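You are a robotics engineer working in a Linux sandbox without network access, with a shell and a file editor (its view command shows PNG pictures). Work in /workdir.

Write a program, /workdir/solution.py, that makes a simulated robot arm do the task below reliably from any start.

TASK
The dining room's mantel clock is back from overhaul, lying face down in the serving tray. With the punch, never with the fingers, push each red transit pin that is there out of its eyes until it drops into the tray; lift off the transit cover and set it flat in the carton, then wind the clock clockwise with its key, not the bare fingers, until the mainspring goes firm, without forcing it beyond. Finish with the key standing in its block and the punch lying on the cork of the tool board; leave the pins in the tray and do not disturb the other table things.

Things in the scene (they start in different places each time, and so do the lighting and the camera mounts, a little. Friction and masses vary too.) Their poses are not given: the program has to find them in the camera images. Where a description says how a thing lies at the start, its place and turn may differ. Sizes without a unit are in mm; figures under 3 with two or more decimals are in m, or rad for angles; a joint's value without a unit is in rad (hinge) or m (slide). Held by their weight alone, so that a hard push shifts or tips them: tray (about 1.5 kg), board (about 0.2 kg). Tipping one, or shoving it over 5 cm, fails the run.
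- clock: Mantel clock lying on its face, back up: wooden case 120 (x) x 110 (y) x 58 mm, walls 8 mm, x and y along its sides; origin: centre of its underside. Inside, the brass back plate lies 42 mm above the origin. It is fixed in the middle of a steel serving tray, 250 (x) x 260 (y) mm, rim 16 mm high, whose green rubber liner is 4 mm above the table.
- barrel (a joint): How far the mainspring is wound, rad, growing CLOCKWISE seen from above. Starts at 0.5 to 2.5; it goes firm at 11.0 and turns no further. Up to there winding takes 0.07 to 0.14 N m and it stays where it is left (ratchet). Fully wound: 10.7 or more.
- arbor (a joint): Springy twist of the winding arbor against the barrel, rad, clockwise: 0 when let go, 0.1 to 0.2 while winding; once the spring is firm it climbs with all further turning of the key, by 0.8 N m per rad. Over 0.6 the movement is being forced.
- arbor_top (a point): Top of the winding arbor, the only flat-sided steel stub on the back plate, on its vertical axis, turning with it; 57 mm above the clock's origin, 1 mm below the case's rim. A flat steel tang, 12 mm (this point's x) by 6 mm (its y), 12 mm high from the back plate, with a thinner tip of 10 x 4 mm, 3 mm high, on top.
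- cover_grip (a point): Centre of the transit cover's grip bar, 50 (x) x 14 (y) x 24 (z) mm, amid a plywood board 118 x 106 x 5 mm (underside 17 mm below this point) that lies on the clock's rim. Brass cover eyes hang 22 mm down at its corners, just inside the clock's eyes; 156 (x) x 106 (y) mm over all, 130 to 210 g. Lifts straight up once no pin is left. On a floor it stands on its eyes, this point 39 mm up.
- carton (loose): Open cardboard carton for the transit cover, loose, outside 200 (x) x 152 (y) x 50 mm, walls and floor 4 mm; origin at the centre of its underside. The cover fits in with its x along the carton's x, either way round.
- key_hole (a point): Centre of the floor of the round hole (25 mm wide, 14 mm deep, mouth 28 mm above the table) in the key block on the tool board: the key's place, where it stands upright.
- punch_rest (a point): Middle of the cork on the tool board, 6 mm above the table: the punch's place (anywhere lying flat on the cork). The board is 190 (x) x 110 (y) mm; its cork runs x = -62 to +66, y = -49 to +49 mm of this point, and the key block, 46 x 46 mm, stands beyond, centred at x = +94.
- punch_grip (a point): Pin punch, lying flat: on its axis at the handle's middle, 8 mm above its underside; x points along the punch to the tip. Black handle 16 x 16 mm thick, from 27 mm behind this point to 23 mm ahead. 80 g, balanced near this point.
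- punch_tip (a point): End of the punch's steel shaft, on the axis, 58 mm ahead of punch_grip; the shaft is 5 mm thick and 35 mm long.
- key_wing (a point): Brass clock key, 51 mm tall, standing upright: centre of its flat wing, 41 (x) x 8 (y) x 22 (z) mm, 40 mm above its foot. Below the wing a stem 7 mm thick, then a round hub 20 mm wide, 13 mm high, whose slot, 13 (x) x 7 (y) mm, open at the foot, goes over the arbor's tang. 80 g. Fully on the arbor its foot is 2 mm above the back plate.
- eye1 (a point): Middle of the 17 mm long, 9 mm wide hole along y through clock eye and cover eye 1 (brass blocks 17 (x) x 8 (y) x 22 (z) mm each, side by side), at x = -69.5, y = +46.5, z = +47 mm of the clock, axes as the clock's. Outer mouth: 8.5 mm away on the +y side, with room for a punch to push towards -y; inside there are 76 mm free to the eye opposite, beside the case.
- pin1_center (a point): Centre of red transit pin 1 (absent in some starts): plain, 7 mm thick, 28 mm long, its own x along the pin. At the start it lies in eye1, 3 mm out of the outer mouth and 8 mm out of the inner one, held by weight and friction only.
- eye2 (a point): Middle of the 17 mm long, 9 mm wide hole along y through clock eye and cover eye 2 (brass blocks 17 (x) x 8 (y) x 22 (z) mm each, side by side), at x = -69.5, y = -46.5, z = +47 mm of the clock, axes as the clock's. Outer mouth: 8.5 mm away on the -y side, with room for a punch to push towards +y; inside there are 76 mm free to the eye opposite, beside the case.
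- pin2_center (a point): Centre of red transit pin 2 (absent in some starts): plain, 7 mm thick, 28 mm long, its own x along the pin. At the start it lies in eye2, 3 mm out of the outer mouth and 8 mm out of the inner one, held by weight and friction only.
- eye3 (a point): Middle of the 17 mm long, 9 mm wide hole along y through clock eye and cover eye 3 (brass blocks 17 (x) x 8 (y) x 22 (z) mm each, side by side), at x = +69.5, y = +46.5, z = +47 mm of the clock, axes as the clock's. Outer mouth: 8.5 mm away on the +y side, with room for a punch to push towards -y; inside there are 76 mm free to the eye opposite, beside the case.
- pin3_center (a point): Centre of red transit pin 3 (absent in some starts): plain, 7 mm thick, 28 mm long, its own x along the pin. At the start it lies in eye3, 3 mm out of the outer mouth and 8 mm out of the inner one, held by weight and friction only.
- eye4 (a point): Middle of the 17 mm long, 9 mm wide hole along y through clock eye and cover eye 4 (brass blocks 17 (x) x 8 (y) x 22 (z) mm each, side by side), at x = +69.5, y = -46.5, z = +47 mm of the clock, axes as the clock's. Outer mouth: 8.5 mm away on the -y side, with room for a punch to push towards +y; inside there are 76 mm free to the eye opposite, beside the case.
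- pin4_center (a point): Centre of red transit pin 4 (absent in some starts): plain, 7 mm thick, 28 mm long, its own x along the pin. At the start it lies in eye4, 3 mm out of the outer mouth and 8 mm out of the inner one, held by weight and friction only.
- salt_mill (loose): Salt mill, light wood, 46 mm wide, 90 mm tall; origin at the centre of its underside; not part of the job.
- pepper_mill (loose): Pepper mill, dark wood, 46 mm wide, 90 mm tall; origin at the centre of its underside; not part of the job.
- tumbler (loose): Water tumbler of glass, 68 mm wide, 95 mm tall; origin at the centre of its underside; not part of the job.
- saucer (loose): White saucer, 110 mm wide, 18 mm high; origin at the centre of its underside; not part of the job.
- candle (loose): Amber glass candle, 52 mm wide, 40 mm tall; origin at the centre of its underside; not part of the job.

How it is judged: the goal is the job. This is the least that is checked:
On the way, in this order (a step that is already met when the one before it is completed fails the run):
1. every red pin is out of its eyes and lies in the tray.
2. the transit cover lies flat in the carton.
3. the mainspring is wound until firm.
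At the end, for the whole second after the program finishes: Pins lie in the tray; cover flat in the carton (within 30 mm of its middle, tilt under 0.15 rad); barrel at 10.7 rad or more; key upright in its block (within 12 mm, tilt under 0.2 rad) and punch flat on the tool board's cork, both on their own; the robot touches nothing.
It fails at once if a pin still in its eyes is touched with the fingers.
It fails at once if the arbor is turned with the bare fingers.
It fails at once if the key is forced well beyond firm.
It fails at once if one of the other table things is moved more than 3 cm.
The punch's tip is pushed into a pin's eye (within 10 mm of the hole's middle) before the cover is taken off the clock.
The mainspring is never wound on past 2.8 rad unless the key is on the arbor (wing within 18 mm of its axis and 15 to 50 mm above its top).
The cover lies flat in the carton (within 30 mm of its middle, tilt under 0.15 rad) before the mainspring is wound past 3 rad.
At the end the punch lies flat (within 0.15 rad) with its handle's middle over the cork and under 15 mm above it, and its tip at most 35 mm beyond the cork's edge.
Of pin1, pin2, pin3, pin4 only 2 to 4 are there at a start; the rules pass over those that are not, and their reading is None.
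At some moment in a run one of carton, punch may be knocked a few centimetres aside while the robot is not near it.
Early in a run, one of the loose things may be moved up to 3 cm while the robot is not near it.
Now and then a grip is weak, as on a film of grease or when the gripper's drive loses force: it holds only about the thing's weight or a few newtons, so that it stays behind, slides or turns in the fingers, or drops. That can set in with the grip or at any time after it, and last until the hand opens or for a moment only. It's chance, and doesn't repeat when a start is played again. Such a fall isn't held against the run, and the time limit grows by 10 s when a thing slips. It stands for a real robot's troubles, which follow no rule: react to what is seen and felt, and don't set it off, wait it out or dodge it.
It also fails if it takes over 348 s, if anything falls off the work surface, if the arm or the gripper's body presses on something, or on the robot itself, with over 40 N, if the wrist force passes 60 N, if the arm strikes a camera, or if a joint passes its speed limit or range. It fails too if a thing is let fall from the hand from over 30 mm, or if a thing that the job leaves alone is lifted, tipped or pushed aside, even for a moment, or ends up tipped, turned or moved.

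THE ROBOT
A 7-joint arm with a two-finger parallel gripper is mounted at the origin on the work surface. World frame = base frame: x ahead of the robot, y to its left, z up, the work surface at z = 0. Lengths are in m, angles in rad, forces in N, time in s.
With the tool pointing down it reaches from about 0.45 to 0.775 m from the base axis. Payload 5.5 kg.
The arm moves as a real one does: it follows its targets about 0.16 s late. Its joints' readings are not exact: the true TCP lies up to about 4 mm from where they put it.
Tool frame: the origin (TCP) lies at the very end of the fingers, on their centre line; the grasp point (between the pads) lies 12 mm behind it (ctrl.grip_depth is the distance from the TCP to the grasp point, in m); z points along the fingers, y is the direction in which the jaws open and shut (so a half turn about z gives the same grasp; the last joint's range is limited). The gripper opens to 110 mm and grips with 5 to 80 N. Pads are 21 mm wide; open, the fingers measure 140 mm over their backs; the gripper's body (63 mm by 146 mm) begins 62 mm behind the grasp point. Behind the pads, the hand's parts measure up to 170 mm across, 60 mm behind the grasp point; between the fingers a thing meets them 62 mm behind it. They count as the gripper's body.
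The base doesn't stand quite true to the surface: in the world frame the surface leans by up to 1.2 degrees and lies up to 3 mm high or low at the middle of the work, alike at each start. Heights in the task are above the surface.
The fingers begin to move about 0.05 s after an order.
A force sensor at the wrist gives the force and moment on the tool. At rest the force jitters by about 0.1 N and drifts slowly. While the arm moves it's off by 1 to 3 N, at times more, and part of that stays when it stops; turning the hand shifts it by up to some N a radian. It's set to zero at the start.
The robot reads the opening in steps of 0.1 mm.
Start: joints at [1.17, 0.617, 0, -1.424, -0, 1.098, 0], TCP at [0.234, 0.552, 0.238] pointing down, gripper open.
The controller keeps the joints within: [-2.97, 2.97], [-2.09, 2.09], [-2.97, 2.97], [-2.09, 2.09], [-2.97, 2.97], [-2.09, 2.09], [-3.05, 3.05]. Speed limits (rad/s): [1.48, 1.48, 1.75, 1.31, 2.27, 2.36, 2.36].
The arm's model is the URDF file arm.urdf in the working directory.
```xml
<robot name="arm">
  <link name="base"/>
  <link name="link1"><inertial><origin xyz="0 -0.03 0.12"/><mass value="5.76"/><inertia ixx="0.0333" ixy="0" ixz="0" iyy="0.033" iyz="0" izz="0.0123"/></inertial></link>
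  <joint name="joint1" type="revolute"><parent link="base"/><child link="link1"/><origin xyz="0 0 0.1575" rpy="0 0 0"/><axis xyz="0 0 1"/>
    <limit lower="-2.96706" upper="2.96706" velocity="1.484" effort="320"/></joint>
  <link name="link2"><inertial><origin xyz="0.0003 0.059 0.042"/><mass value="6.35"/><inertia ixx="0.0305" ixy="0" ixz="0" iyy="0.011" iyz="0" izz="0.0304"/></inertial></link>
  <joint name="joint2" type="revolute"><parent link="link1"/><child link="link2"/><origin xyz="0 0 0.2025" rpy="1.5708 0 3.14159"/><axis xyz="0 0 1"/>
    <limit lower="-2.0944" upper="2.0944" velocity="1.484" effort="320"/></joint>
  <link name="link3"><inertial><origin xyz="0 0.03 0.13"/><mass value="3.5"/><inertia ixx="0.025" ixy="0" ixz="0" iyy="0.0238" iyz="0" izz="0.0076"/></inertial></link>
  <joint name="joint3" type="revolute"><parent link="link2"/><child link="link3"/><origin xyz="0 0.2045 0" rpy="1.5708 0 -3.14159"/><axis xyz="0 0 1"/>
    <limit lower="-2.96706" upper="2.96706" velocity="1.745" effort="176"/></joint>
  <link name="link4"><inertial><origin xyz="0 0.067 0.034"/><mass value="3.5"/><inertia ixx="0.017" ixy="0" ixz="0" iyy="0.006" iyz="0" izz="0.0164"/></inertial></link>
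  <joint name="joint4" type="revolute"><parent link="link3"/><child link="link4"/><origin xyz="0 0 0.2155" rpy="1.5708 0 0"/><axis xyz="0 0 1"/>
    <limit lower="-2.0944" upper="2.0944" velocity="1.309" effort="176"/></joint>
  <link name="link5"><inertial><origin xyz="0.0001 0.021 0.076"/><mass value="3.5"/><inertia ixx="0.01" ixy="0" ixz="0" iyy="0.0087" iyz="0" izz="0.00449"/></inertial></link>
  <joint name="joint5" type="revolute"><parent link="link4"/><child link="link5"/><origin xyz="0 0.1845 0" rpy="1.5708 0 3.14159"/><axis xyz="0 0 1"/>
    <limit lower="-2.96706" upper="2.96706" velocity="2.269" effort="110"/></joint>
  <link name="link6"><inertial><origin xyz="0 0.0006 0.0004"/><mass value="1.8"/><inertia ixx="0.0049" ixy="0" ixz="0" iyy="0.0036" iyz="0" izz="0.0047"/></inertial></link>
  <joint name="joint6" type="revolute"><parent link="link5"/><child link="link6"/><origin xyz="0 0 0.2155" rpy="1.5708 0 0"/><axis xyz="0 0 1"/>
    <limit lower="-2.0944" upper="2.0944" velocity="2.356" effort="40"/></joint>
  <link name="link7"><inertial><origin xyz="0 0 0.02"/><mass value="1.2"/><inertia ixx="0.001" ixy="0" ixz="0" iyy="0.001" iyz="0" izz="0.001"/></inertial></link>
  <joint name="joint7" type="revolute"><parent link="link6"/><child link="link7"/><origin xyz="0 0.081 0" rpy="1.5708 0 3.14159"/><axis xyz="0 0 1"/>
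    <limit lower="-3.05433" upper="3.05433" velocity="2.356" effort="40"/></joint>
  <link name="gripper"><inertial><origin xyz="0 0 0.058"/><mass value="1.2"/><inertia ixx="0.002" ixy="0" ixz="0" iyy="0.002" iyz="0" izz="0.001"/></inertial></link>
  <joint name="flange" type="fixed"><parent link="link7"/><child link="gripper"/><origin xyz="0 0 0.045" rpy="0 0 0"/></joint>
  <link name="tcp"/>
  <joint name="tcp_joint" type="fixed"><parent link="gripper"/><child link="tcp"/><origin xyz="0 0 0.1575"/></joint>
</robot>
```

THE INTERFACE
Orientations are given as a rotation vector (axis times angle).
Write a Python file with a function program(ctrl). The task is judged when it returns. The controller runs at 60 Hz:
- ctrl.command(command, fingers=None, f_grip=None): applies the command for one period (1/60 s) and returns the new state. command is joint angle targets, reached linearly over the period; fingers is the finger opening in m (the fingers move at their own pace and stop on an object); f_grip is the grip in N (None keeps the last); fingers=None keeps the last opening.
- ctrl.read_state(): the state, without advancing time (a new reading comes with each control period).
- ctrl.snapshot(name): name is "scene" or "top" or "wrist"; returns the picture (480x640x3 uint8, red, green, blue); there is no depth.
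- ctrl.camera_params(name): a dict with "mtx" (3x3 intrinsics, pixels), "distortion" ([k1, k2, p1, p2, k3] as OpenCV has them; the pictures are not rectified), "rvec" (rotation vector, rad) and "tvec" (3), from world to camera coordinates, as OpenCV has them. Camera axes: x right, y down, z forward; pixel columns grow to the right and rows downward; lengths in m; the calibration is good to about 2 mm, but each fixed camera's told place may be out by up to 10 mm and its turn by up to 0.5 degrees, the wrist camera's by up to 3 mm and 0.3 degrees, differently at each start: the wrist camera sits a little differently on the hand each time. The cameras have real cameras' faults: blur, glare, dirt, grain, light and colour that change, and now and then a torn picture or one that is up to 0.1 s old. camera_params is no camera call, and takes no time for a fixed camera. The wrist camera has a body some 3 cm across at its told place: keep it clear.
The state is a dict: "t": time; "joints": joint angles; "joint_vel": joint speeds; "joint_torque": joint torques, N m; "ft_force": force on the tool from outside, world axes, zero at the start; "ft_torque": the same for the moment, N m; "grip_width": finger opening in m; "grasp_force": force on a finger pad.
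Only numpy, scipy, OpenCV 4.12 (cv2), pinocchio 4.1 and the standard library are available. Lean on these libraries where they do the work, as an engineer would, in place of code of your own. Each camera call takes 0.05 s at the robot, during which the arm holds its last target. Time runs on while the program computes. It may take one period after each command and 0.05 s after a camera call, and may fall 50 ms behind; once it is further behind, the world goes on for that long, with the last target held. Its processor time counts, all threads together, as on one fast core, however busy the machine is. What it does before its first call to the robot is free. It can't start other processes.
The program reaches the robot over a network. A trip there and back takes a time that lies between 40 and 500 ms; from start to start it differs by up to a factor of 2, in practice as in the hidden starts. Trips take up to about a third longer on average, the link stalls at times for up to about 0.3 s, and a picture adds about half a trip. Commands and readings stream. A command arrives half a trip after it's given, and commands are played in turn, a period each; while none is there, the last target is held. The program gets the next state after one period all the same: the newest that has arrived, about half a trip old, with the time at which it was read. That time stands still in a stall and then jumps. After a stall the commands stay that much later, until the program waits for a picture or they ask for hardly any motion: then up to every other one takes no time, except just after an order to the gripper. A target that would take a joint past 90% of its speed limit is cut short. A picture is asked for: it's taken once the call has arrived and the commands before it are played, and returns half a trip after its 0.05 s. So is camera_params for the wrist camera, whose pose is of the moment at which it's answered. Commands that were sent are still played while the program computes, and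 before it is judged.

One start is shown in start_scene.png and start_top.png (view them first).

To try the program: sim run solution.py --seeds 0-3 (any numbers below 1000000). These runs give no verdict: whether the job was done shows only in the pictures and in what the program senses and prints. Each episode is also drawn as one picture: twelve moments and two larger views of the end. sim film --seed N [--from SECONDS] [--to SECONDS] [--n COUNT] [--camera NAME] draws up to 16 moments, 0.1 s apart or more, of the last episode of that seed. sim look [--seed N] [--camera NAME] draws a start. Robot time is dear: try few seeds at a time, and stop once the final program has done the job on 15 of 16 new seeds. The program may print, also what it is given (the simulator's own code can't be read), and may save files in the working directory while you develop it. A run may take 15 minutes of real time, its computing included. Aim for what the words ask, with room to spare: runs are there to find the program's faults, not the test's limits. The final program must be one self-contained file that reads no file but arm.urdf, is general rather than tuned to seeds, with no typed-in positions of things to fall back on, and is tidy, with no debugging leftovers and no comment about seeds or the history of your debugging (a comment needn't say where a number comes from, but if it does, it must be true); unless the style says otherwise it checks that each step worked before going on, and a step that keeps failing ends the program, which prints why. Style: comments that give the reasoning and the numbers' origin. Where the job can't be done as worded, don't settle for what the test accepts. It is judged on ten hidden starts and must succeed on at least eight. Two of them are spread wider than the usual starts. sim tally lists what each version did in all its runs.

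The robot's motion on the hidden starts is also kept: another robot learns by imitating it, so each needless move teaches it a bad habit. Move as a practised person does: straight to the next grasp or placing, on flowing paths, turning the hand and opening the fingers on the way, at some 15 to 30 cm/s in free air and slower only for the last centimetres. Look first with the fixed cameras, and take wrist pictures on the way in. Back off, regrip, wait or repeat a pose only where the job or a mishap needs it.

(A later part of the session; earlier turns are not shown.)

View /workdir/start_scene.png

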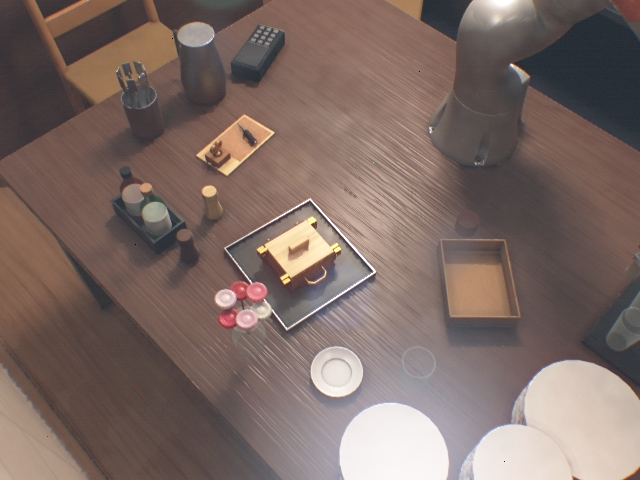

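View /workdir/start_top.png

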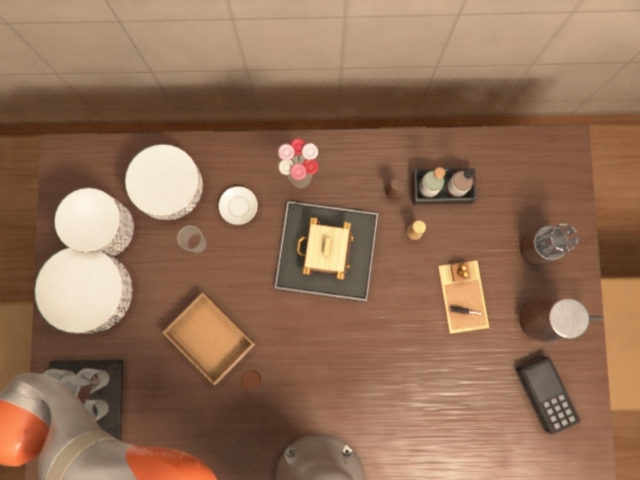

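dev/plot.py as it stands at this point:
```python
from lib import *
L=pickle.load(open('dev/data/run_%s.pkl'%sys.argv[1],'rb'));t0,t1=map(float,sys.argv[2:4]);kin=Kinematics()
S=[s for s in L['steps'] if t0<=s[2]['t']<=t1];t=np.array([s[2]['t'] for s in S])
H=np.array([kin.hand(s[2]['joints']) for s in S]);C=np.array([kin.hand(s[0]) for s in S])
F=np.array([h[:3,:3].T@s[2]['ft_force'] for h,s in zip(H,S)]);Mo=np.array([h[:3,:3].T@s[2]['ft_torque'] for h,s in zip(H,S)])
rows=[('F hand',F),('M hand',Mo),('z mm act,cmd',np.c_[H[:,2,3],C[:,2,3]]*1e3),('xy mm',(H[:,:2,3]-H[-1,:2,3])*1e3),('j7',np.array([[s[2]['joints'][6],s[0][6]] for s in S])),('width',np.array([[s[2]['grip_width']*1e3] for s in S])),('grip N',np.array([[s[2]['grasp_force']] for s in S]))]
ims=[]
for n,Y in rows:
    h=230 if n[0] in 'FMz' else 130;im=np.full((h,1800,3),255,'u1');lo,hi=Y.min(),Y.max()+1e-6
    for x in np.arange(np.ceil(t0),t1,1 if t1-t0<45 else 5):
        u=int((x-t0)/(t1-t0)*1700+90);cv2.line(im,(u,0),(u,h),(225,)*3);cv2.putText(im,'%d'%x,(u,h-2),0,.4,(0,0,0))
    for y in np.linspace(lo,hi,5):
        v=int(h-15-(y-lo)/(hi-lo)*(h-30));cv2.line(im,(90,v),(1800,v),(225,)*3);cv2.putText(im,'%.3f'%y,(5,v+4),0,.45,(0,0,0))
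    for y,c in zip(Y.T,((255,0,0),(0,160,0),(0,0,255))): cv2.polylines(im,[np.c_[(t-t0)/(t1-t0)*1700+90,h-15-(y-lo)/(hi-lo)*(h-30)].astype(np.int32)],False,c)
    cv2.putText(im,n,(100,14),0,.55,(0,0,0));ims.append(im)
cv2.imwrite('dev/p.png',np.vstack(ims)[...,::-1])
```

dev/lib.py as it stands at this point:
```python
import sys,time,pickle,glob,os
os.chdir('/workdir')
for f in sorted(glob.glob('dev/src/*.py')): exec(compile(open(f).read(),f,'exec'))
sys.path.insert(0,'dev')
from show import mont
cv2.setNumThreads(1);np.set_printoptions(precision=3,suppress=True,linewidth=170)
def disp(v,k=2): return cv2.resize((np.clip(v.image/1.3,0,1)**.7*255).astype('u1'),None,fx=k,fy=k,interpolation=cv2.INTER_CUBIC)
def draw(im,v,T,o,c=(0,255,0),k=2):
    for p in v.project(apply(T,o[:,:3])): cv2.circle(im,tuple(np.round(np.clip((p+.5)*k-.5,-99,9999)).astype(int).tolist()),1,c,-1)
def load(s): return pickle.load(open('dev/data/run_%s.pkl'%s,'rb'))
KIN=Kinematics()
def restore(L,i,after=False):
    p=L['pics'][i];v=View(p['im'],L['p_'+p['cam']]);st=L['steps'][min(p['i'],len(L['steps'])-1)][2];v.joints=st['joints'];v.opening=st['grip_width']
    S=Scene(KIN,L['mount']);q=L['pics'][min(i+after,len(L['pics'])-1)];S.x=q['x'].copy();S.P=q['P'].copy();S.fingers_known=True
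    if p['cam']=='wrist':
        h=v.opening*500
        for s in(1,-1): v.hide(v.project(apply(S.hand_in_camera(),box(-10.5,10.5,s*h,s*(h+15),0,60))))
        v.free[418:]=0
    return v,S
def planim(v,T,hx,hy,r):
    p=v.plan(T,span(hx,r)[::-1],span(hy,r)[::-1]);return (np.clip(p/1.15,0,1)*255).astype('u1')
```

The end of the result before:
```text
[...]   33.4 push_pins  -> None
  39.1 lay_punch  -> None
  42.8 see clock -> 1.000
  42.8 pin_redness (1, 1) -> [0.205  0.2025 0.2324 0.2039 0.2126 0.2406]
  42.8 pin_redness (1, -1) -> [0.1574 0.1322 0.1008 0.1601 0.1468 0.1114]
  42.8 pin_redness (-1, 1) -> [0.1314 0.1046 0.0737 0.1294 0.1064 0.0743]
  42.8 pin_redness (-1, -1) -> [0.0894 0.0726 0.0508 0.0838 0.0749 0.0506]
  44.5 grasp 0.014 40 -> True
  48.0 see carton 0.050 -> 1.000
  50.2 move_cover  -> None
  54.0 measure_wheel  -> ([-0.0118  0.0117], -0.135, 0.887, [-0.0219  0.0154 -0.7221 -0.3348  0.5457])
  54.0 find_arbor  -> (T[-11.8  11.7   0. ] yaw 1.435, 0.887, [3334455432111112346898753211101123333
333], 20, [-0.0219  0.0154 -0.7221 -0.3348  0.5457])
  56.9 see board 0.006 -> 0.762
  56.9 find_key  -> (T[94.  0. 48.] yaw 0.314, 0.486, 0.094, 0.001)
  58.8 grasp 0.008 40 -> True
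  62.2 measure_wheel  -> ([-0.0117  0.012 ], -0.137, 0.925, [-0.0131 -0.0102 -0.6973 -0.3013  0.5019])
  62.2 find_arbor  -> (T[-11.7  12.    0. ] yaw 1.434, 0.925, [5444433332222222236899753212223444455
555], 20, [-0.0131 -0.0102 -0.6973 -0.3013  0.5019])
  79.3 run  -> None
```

```bash
cd /workdir/dev; python3 plot.py 1 62 80; cat > t5.py <<'E'
from lib import *
ims=[]
for s in(1,2):
  L=load(s)
  for i in(15,16,17,18,19,20):
    v,S=restore(L,i);im=disp(v,1)
    if i==18:
        z=S.zoom(v);T=S.hand_in_camera()@rigid(mm(0,0,11));im=disp(v,3);draw(im,z,T,silhouette(z,T,KEY_PARTS),k=3);ims.append(disp(v,1));im=im[660:1140,640:1280]
    if i!=20:ims.append(im)
mont(ims,3)
E
python3 t5.py
```

View /workdir/dev/p.png

View /workdir/dev/m.png

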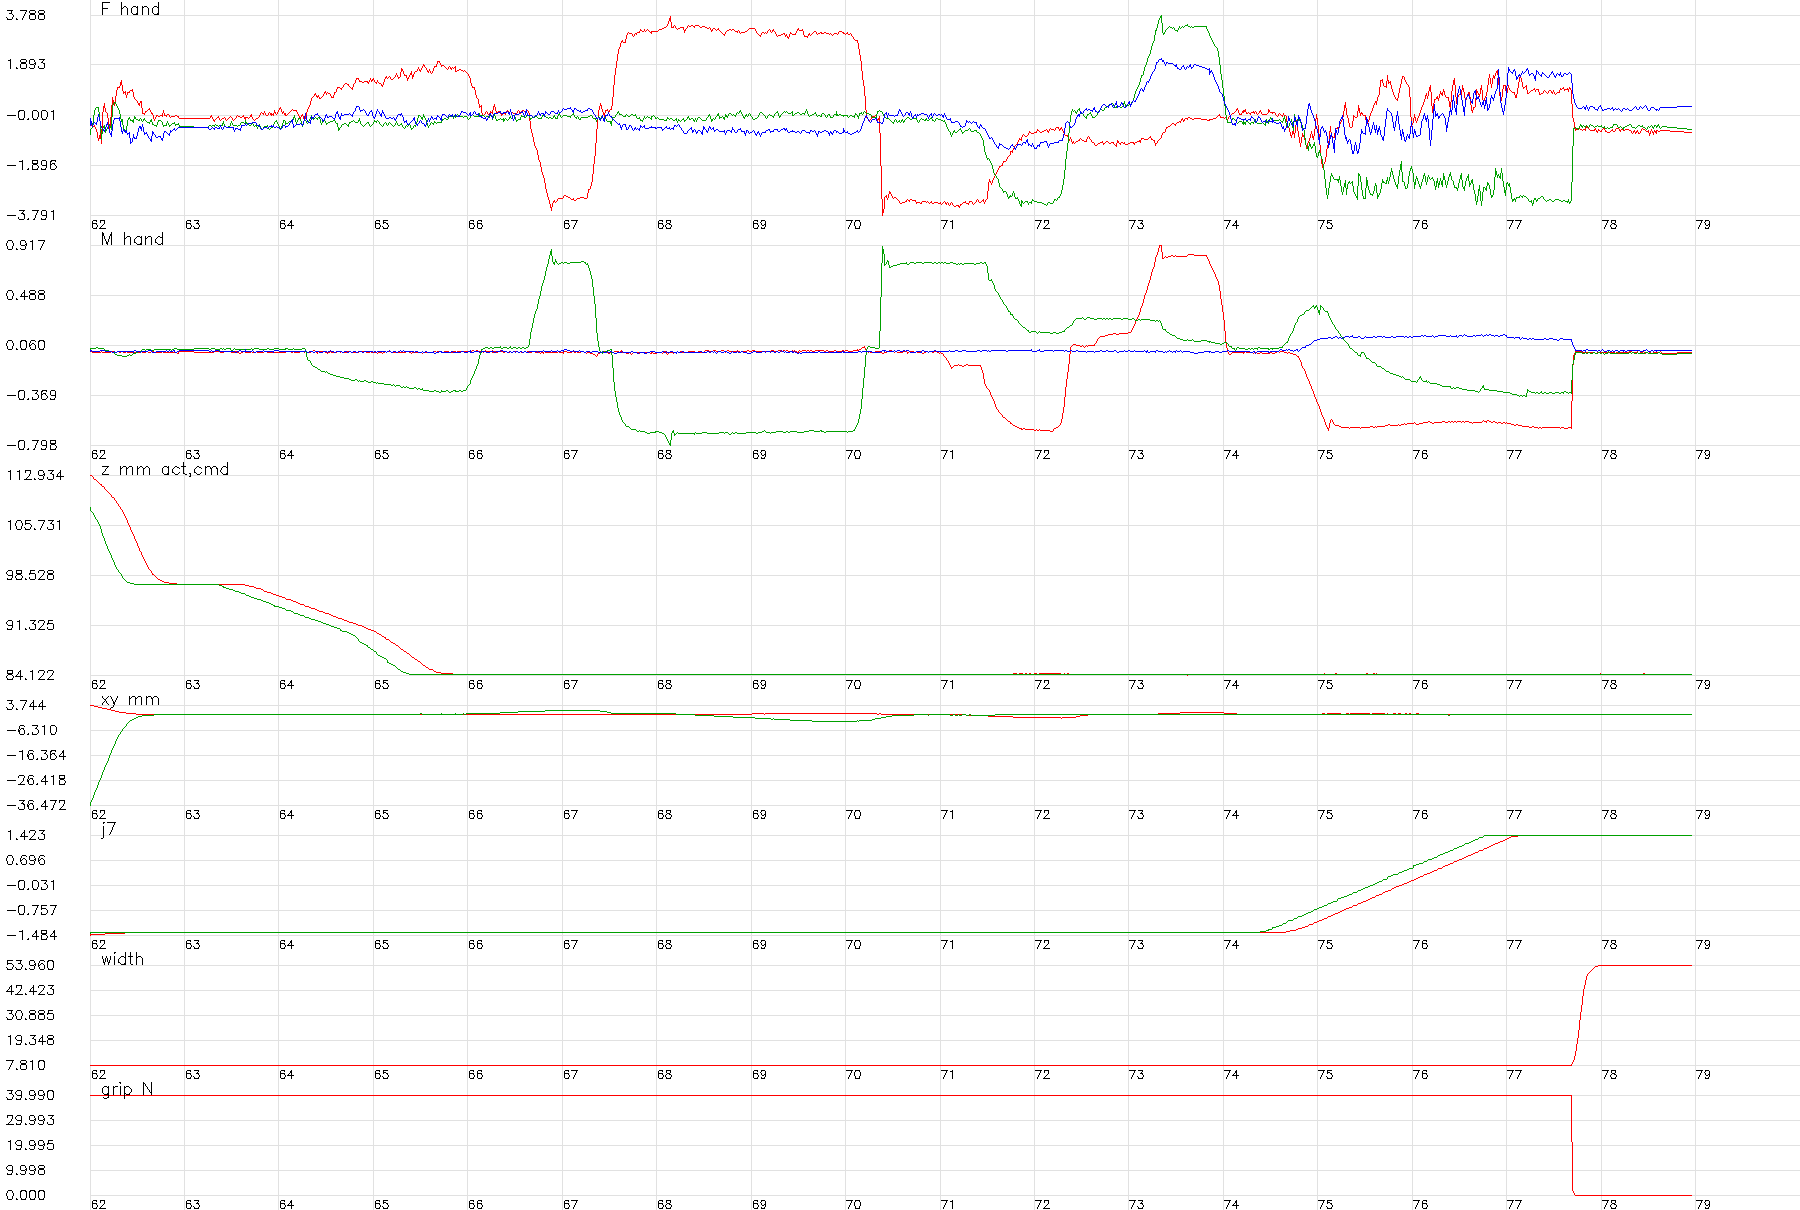

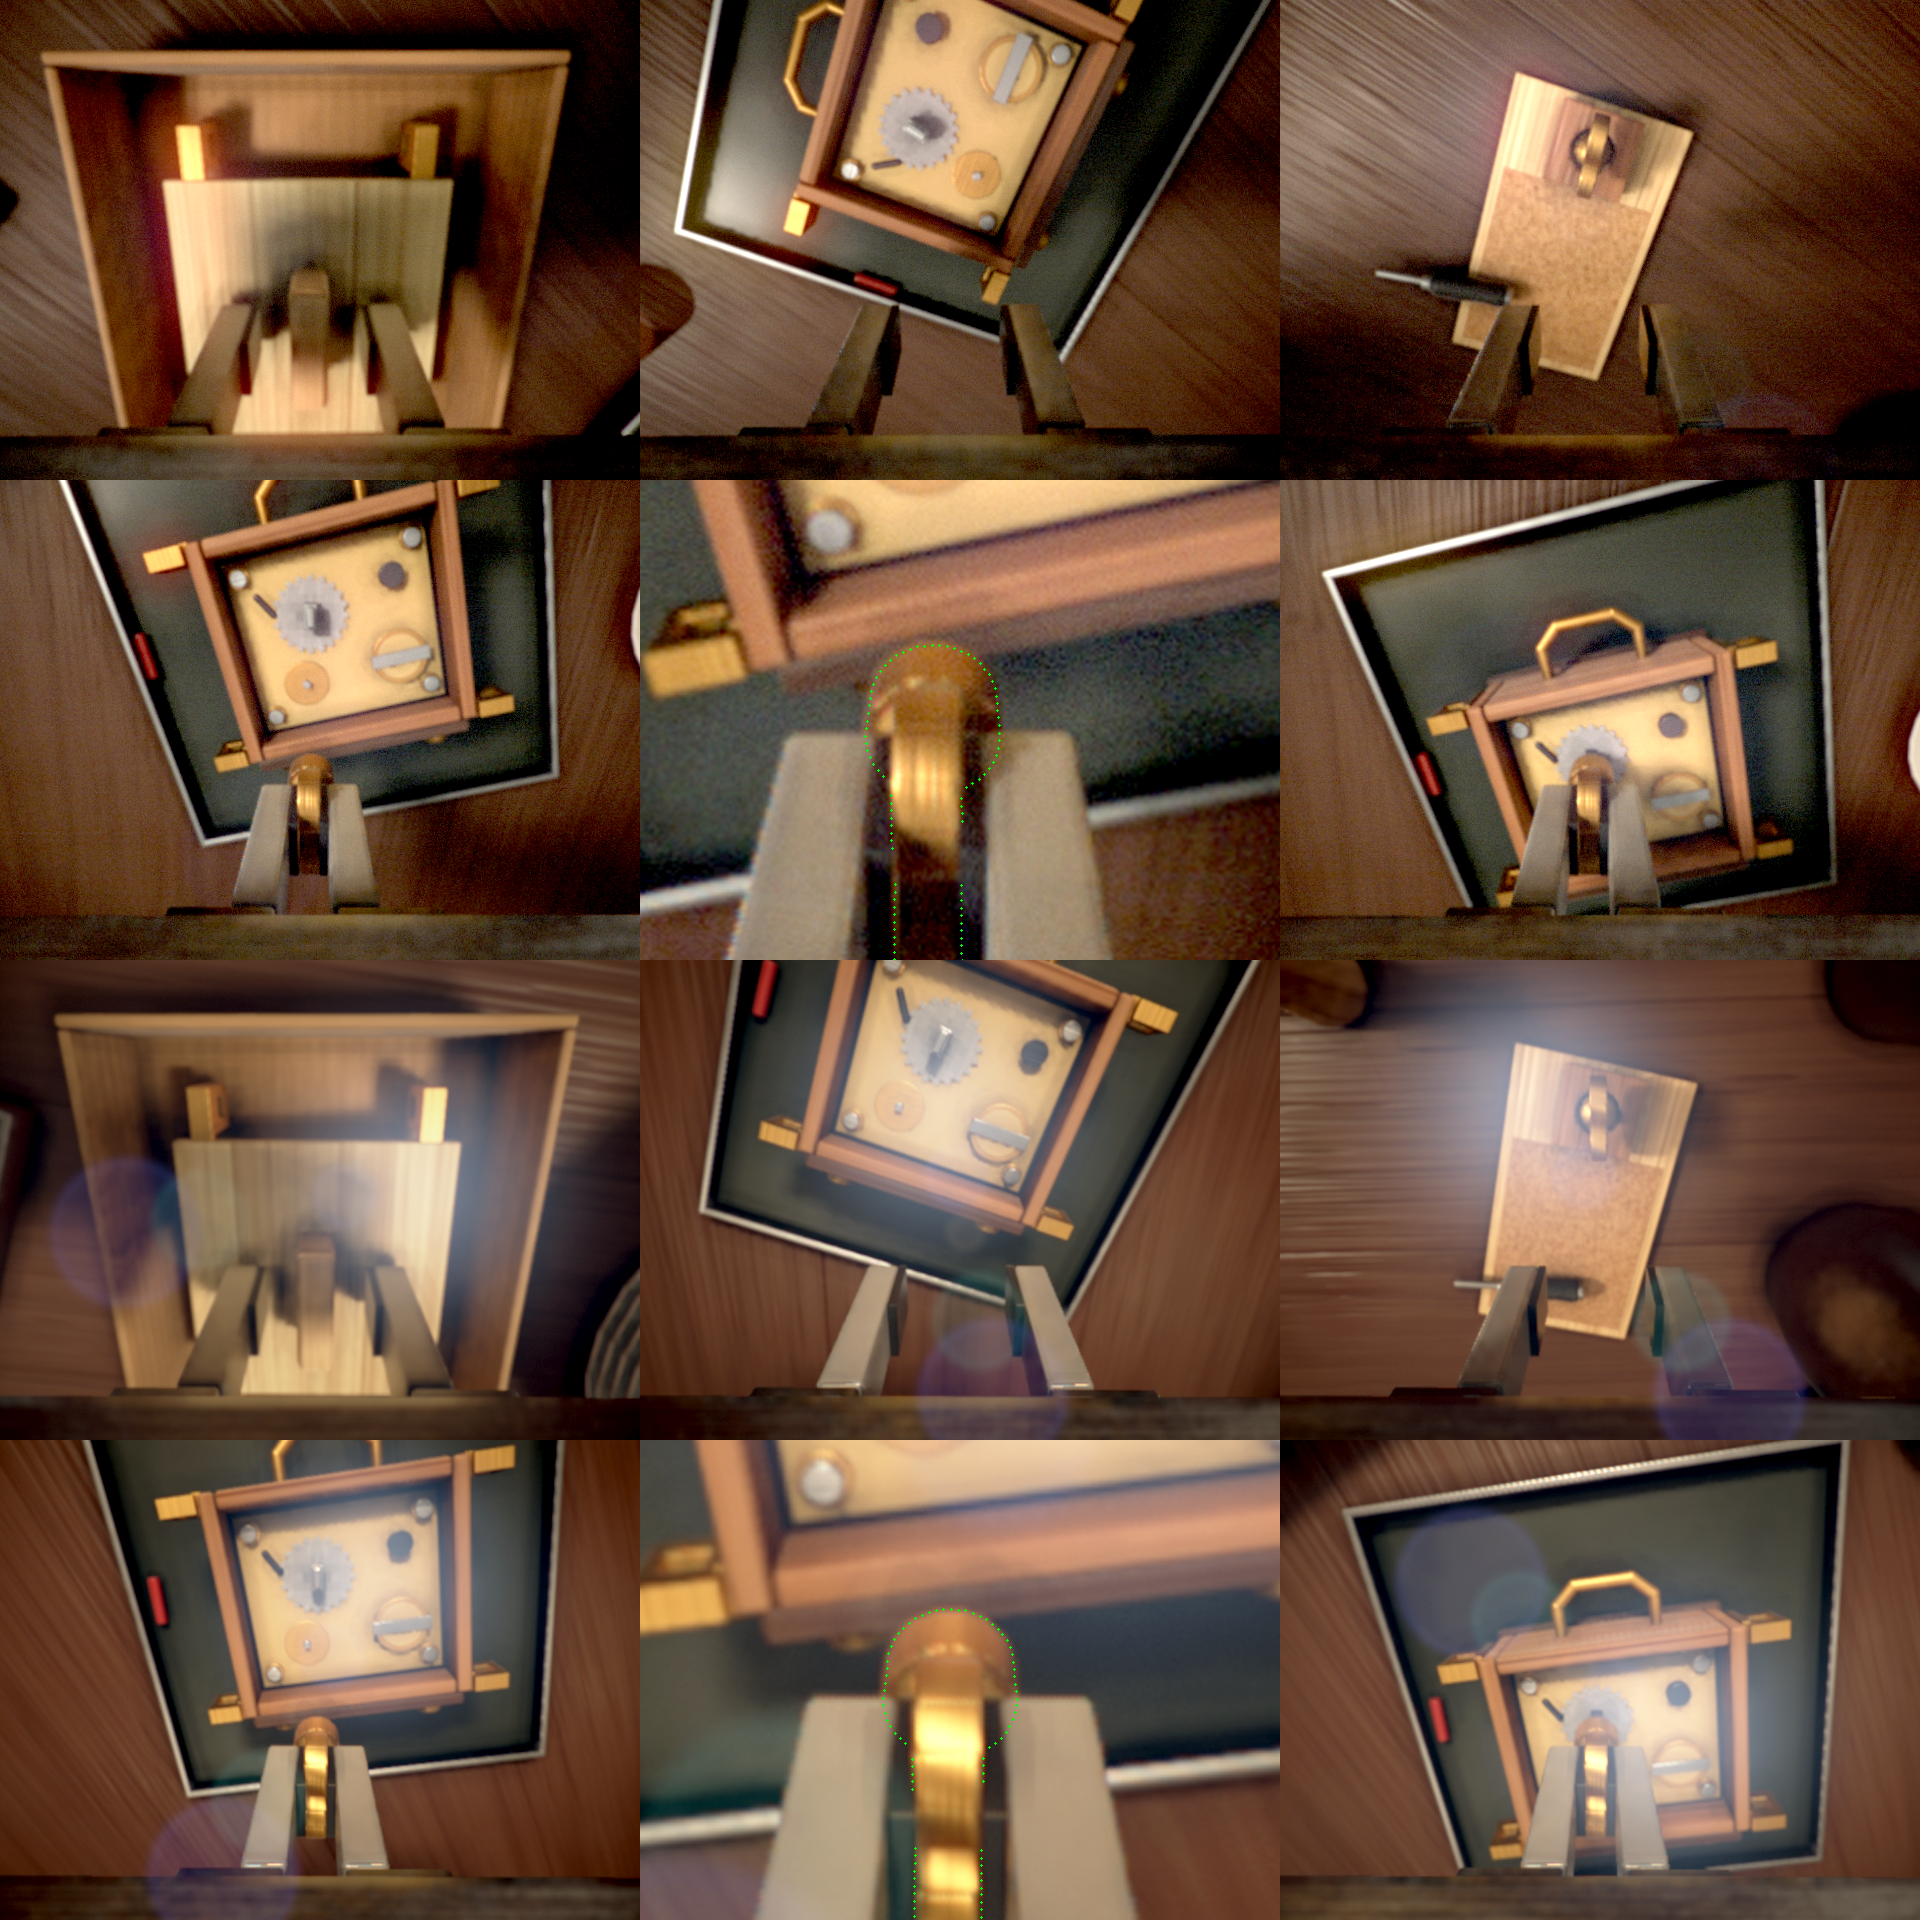

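```bash
cd /workdir; sim film --seed 1 --from 37 --to 56 --n 16 --camera top; sim film --seed 2 --from 38 --to 41 --n 12 --camera wrist
```

```text
picture: /workdir/pics/part_0_1.png
picture: /workdir/pics/part_1_2.png
```

View /workdir/pics/part_0_1.png

View /workdir/pics/part_1_2.png

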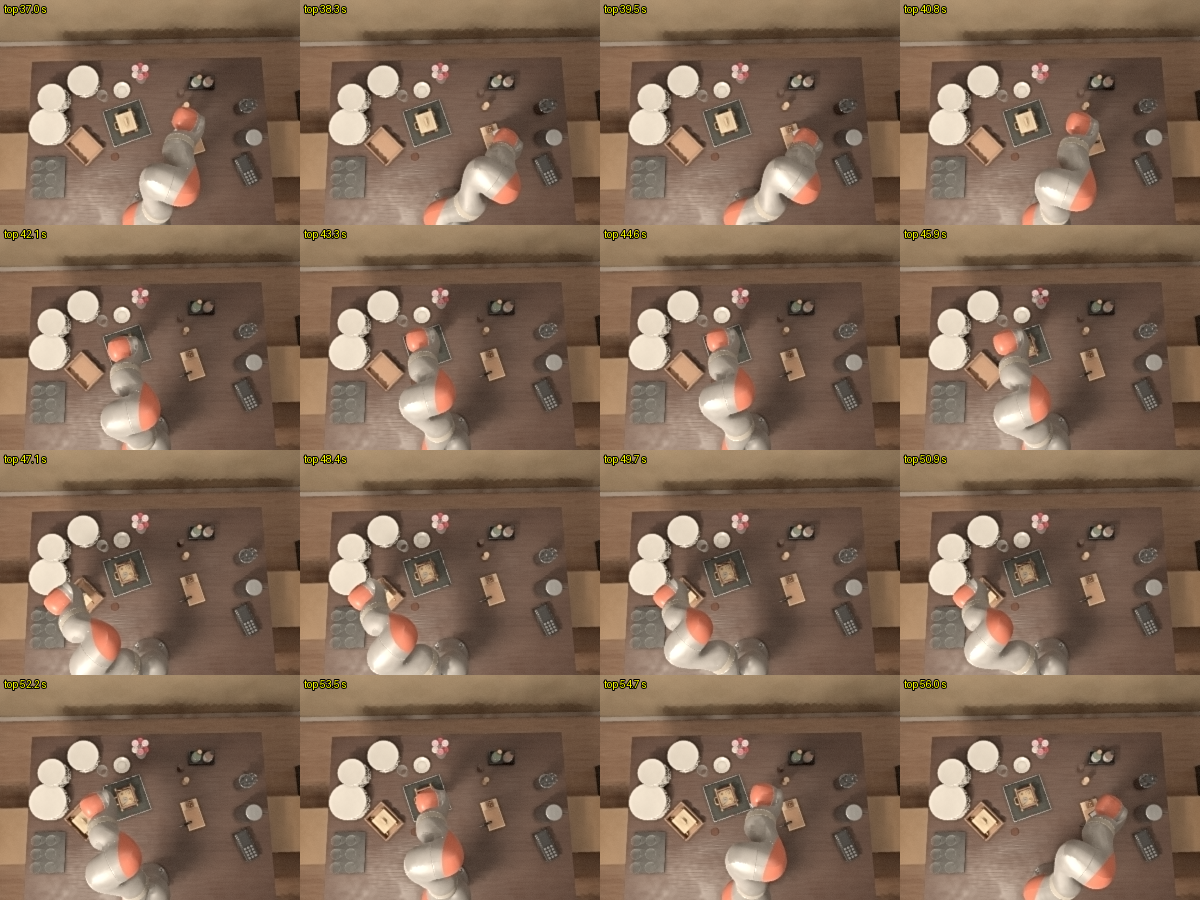

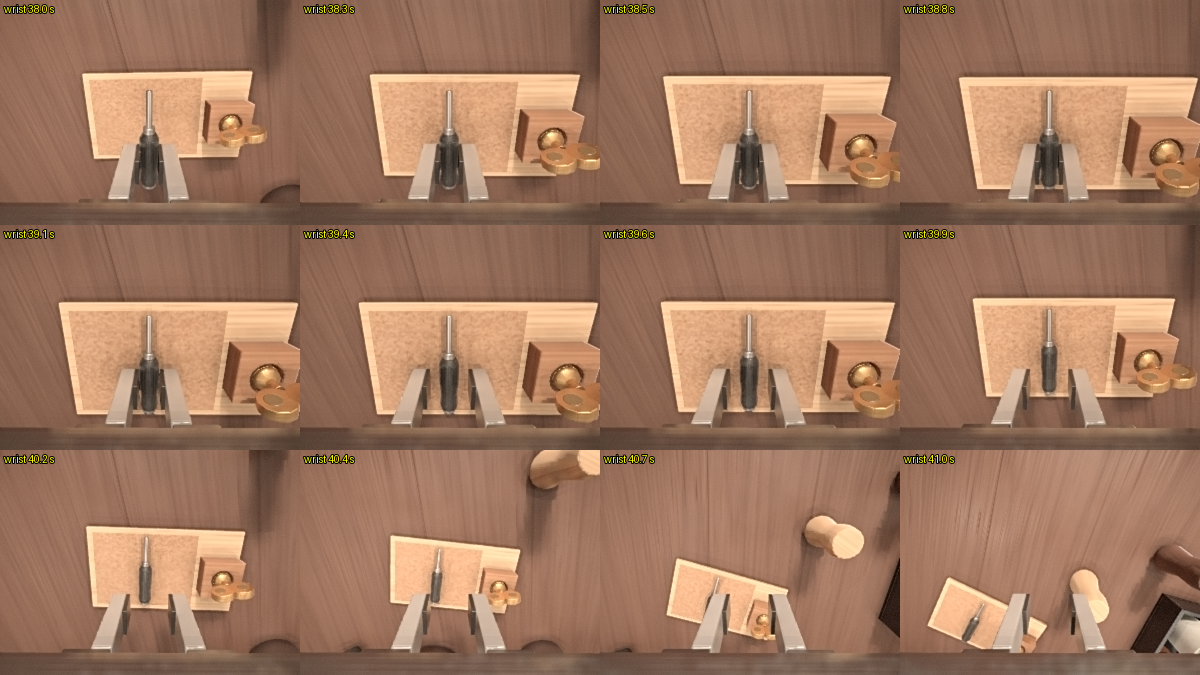

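```bash
cd /workdir/dev; cat > t6.py <<'E'
from lib import *
ims=[]
for s in(0,1,2):
  L=load(s)
  for i in(4,13):
    v,S=restore(L,i,1);z=S.zoom(v);C=S.in_camera(v,'clock');row=[]
    for sx,sy in EYES:
        T=C@np.diag([sx,sy,1,1])@rigid(mm(69.5,34,48));p=z.plan(T,span(.014,.0001),span(.014,.0001))
        a=(np.clip(p,0,1)**.7*255).astype('u1');r=np.repeat((np.clip((p[...,0]-p[...,1])/(p[...,0]+.1)*.8+.2,0,1)*255).astype('u1')[...,None],3,2)
        cv2.rectangle(a,(100,105),(180,175),(0,255,0));ims+=[cv2.resize(a,(220,220)),cv2.resize(r,(220,220))]
mont(ims,8)
E
python3 t6.py
```

View /workdir/dev/m.png

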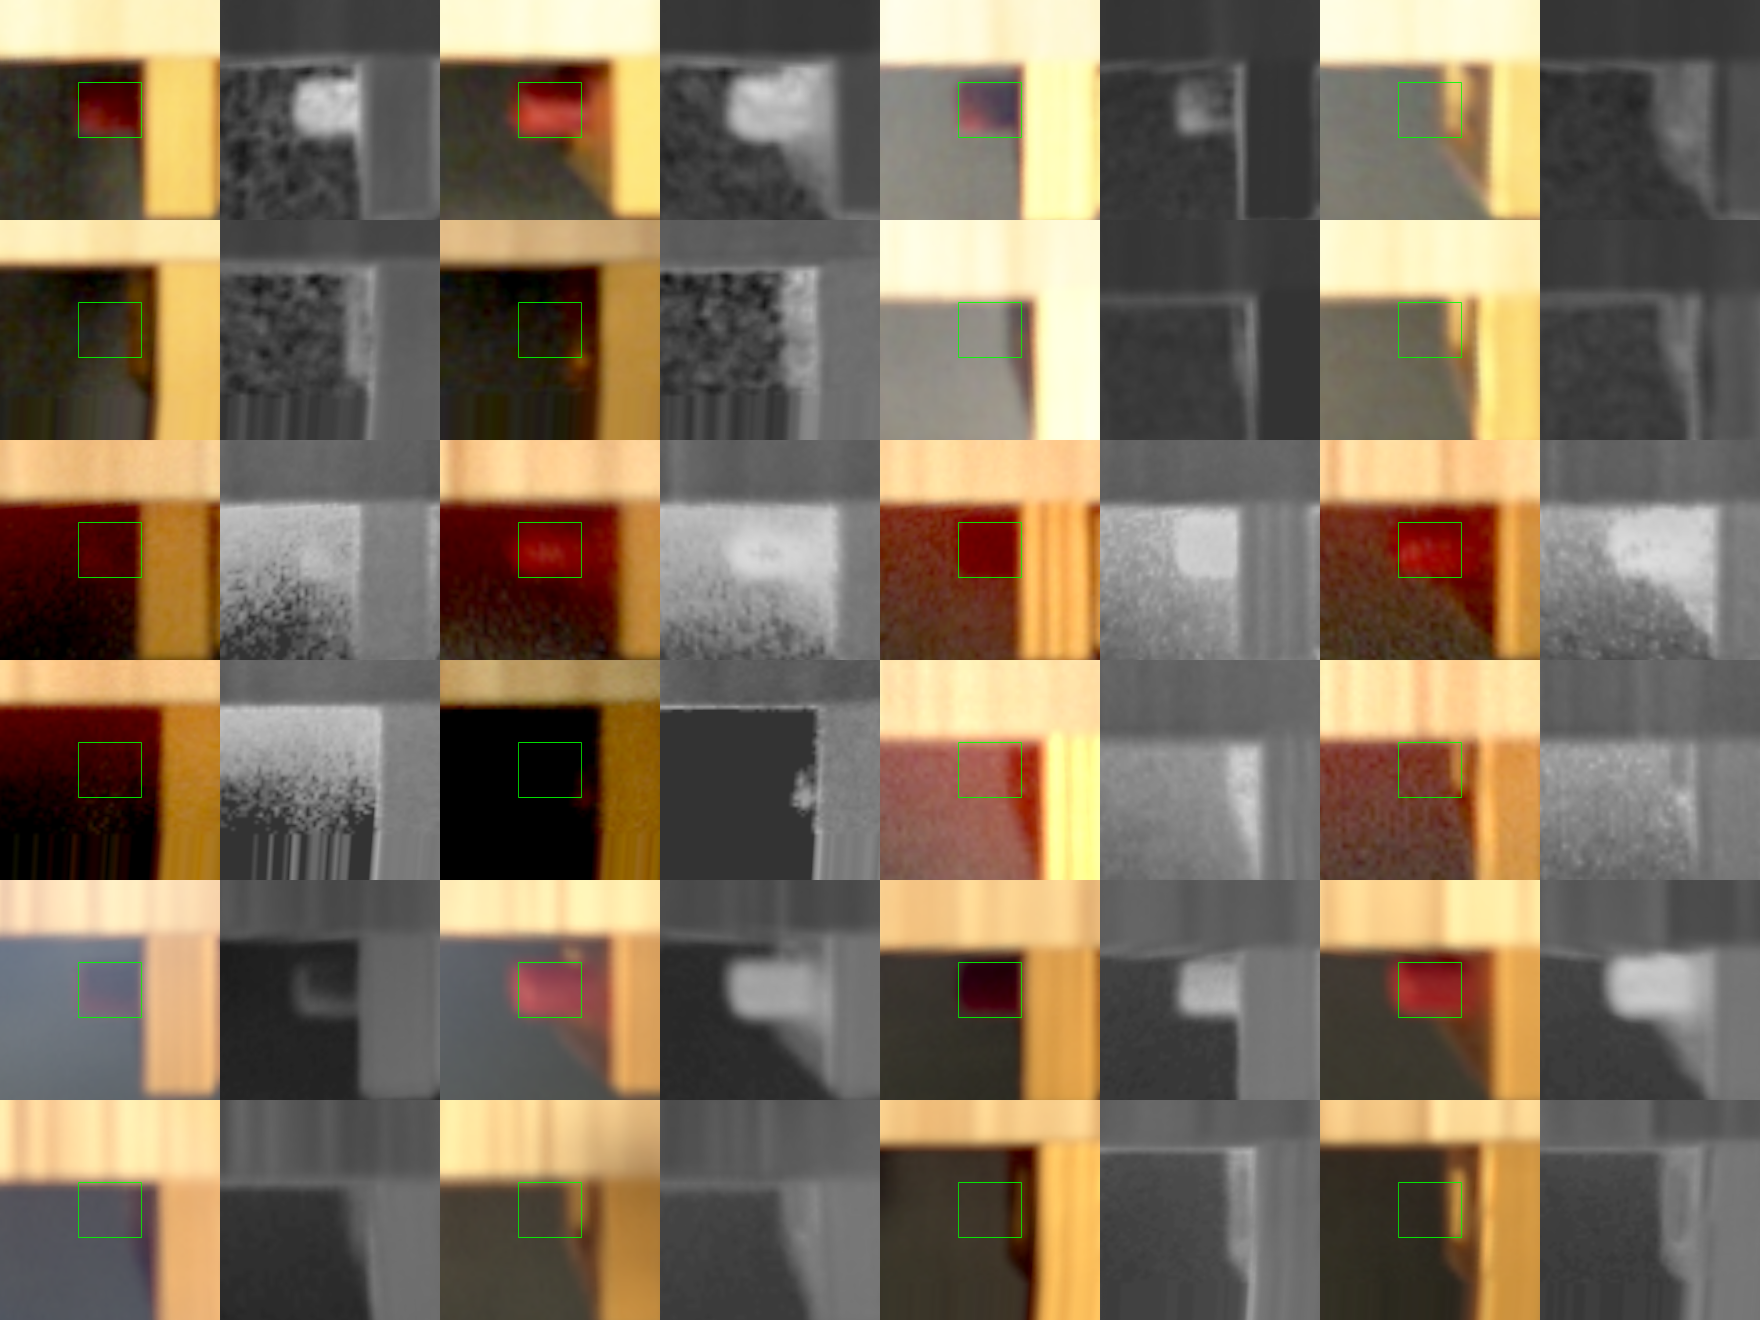

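```bash
cd /workdir/dev; cat > t7.py <<'E'
from lib import *
ims=[]
def pr(view,clock,eye):
    sx,sy=eye
    red=[sample(view.image,view.project(apply(clock,MM*grid(sx*(70+span(2.5,.5)),sy*ys,[48])))[None])[0].mean(0)@(1,-1,0) for ys in(32.2+span(1.2,.4),26.5+span(1.2,.4))]
    return round(float(red[0]-red[1]),3)
for s in(0,1,2):
  L=load(s)
  for i in(4,13):
    v,S=restore(L,i,1);print(s,i,[pr(S.zoom(v),S.in_camera(v,'clock'),e) for e in EYES])
  print('close',[pr(S.zoom(v),S.in_camera(v,'clock'),e) for i,e in zip((5,7,9,11),((1,-1),(-1,-1),(-1,1),(1,1))) for v,S in [restore(L,i,1)]])
  for i in(4,5,9):
    v,S=restore(L,i,1);z=S.zoom(v);T=S.hand_in_camera()@rigid(mm(0,0,5))
    im=disp(v,5)
    for x,r in((58,2.5),(23,4.7),(19,4.7),(-27,5)): draw(im,z,T,cylinder(0,x,x,r),k=5)
    ims.append(im[850:1550,1400:1800])
mont(ims,5)
E
python3 t7.py
```

View /workdir/dev/m.png

```text
0 4 [0.225, 0.426, 0.158, -0.012]
0 13 [0.004, 0.005, 0.001, -0.001]
close [0.565, -0.002, 0.516, 0.451]
1 4 [0.049, 0.231, 0.064, 0.265]
1 13 [0.02, 0.0, 0.038, 0.001]
close [0.369, 0.359, 0.359, 0.192]
2 4 [0.063, 0.357, 0.104, 0.375]
2 13 [-0.001, -0.002, 0.005, 0.002]
close [0.465, 0.459, 0.366, 0.308]
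```

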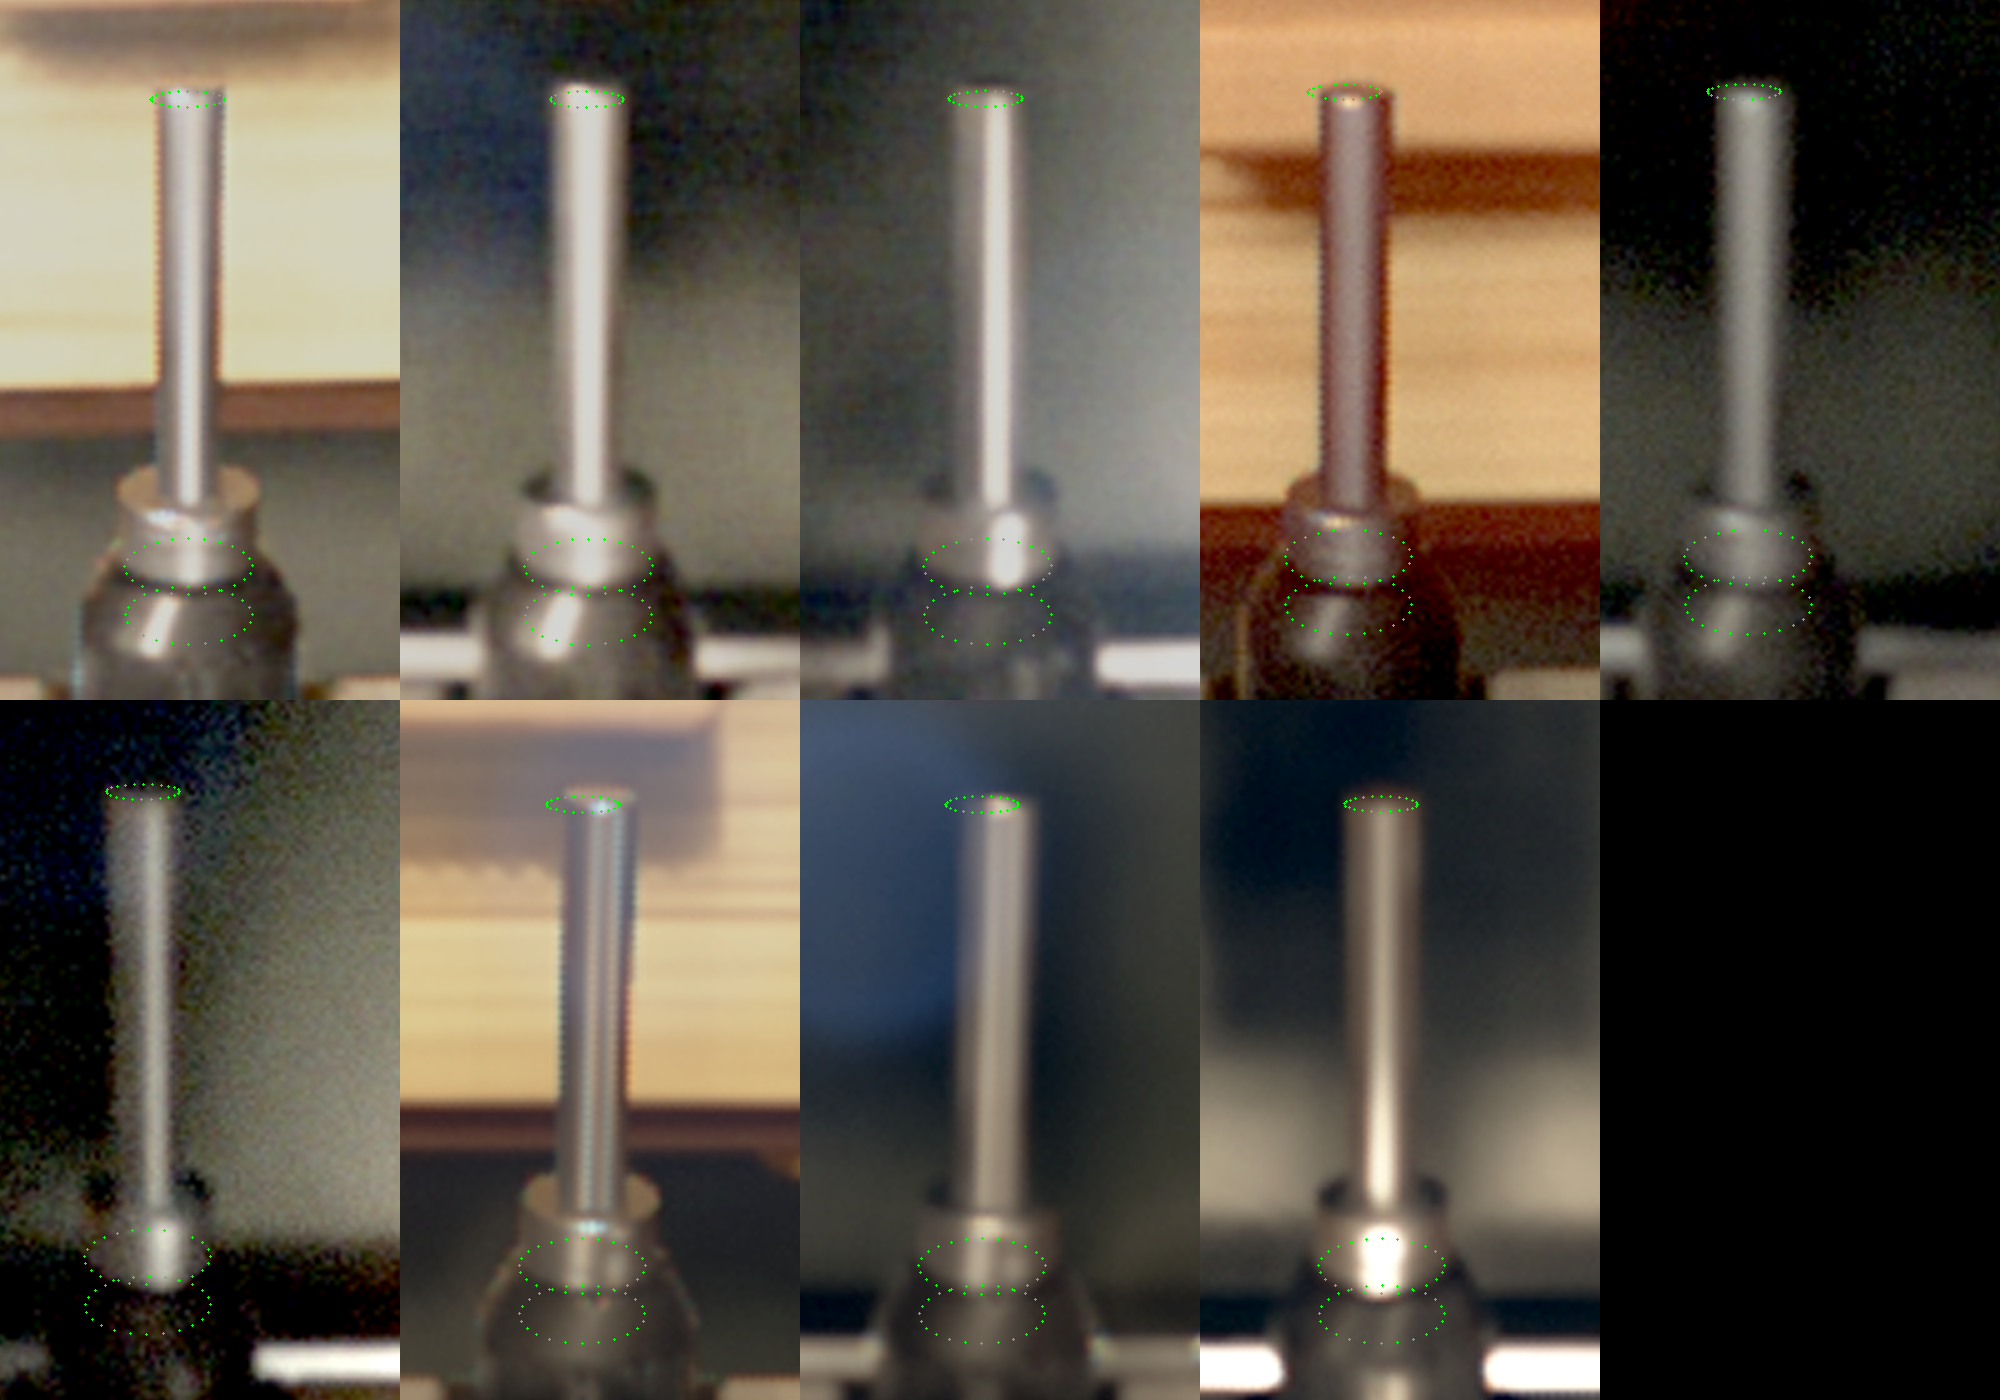

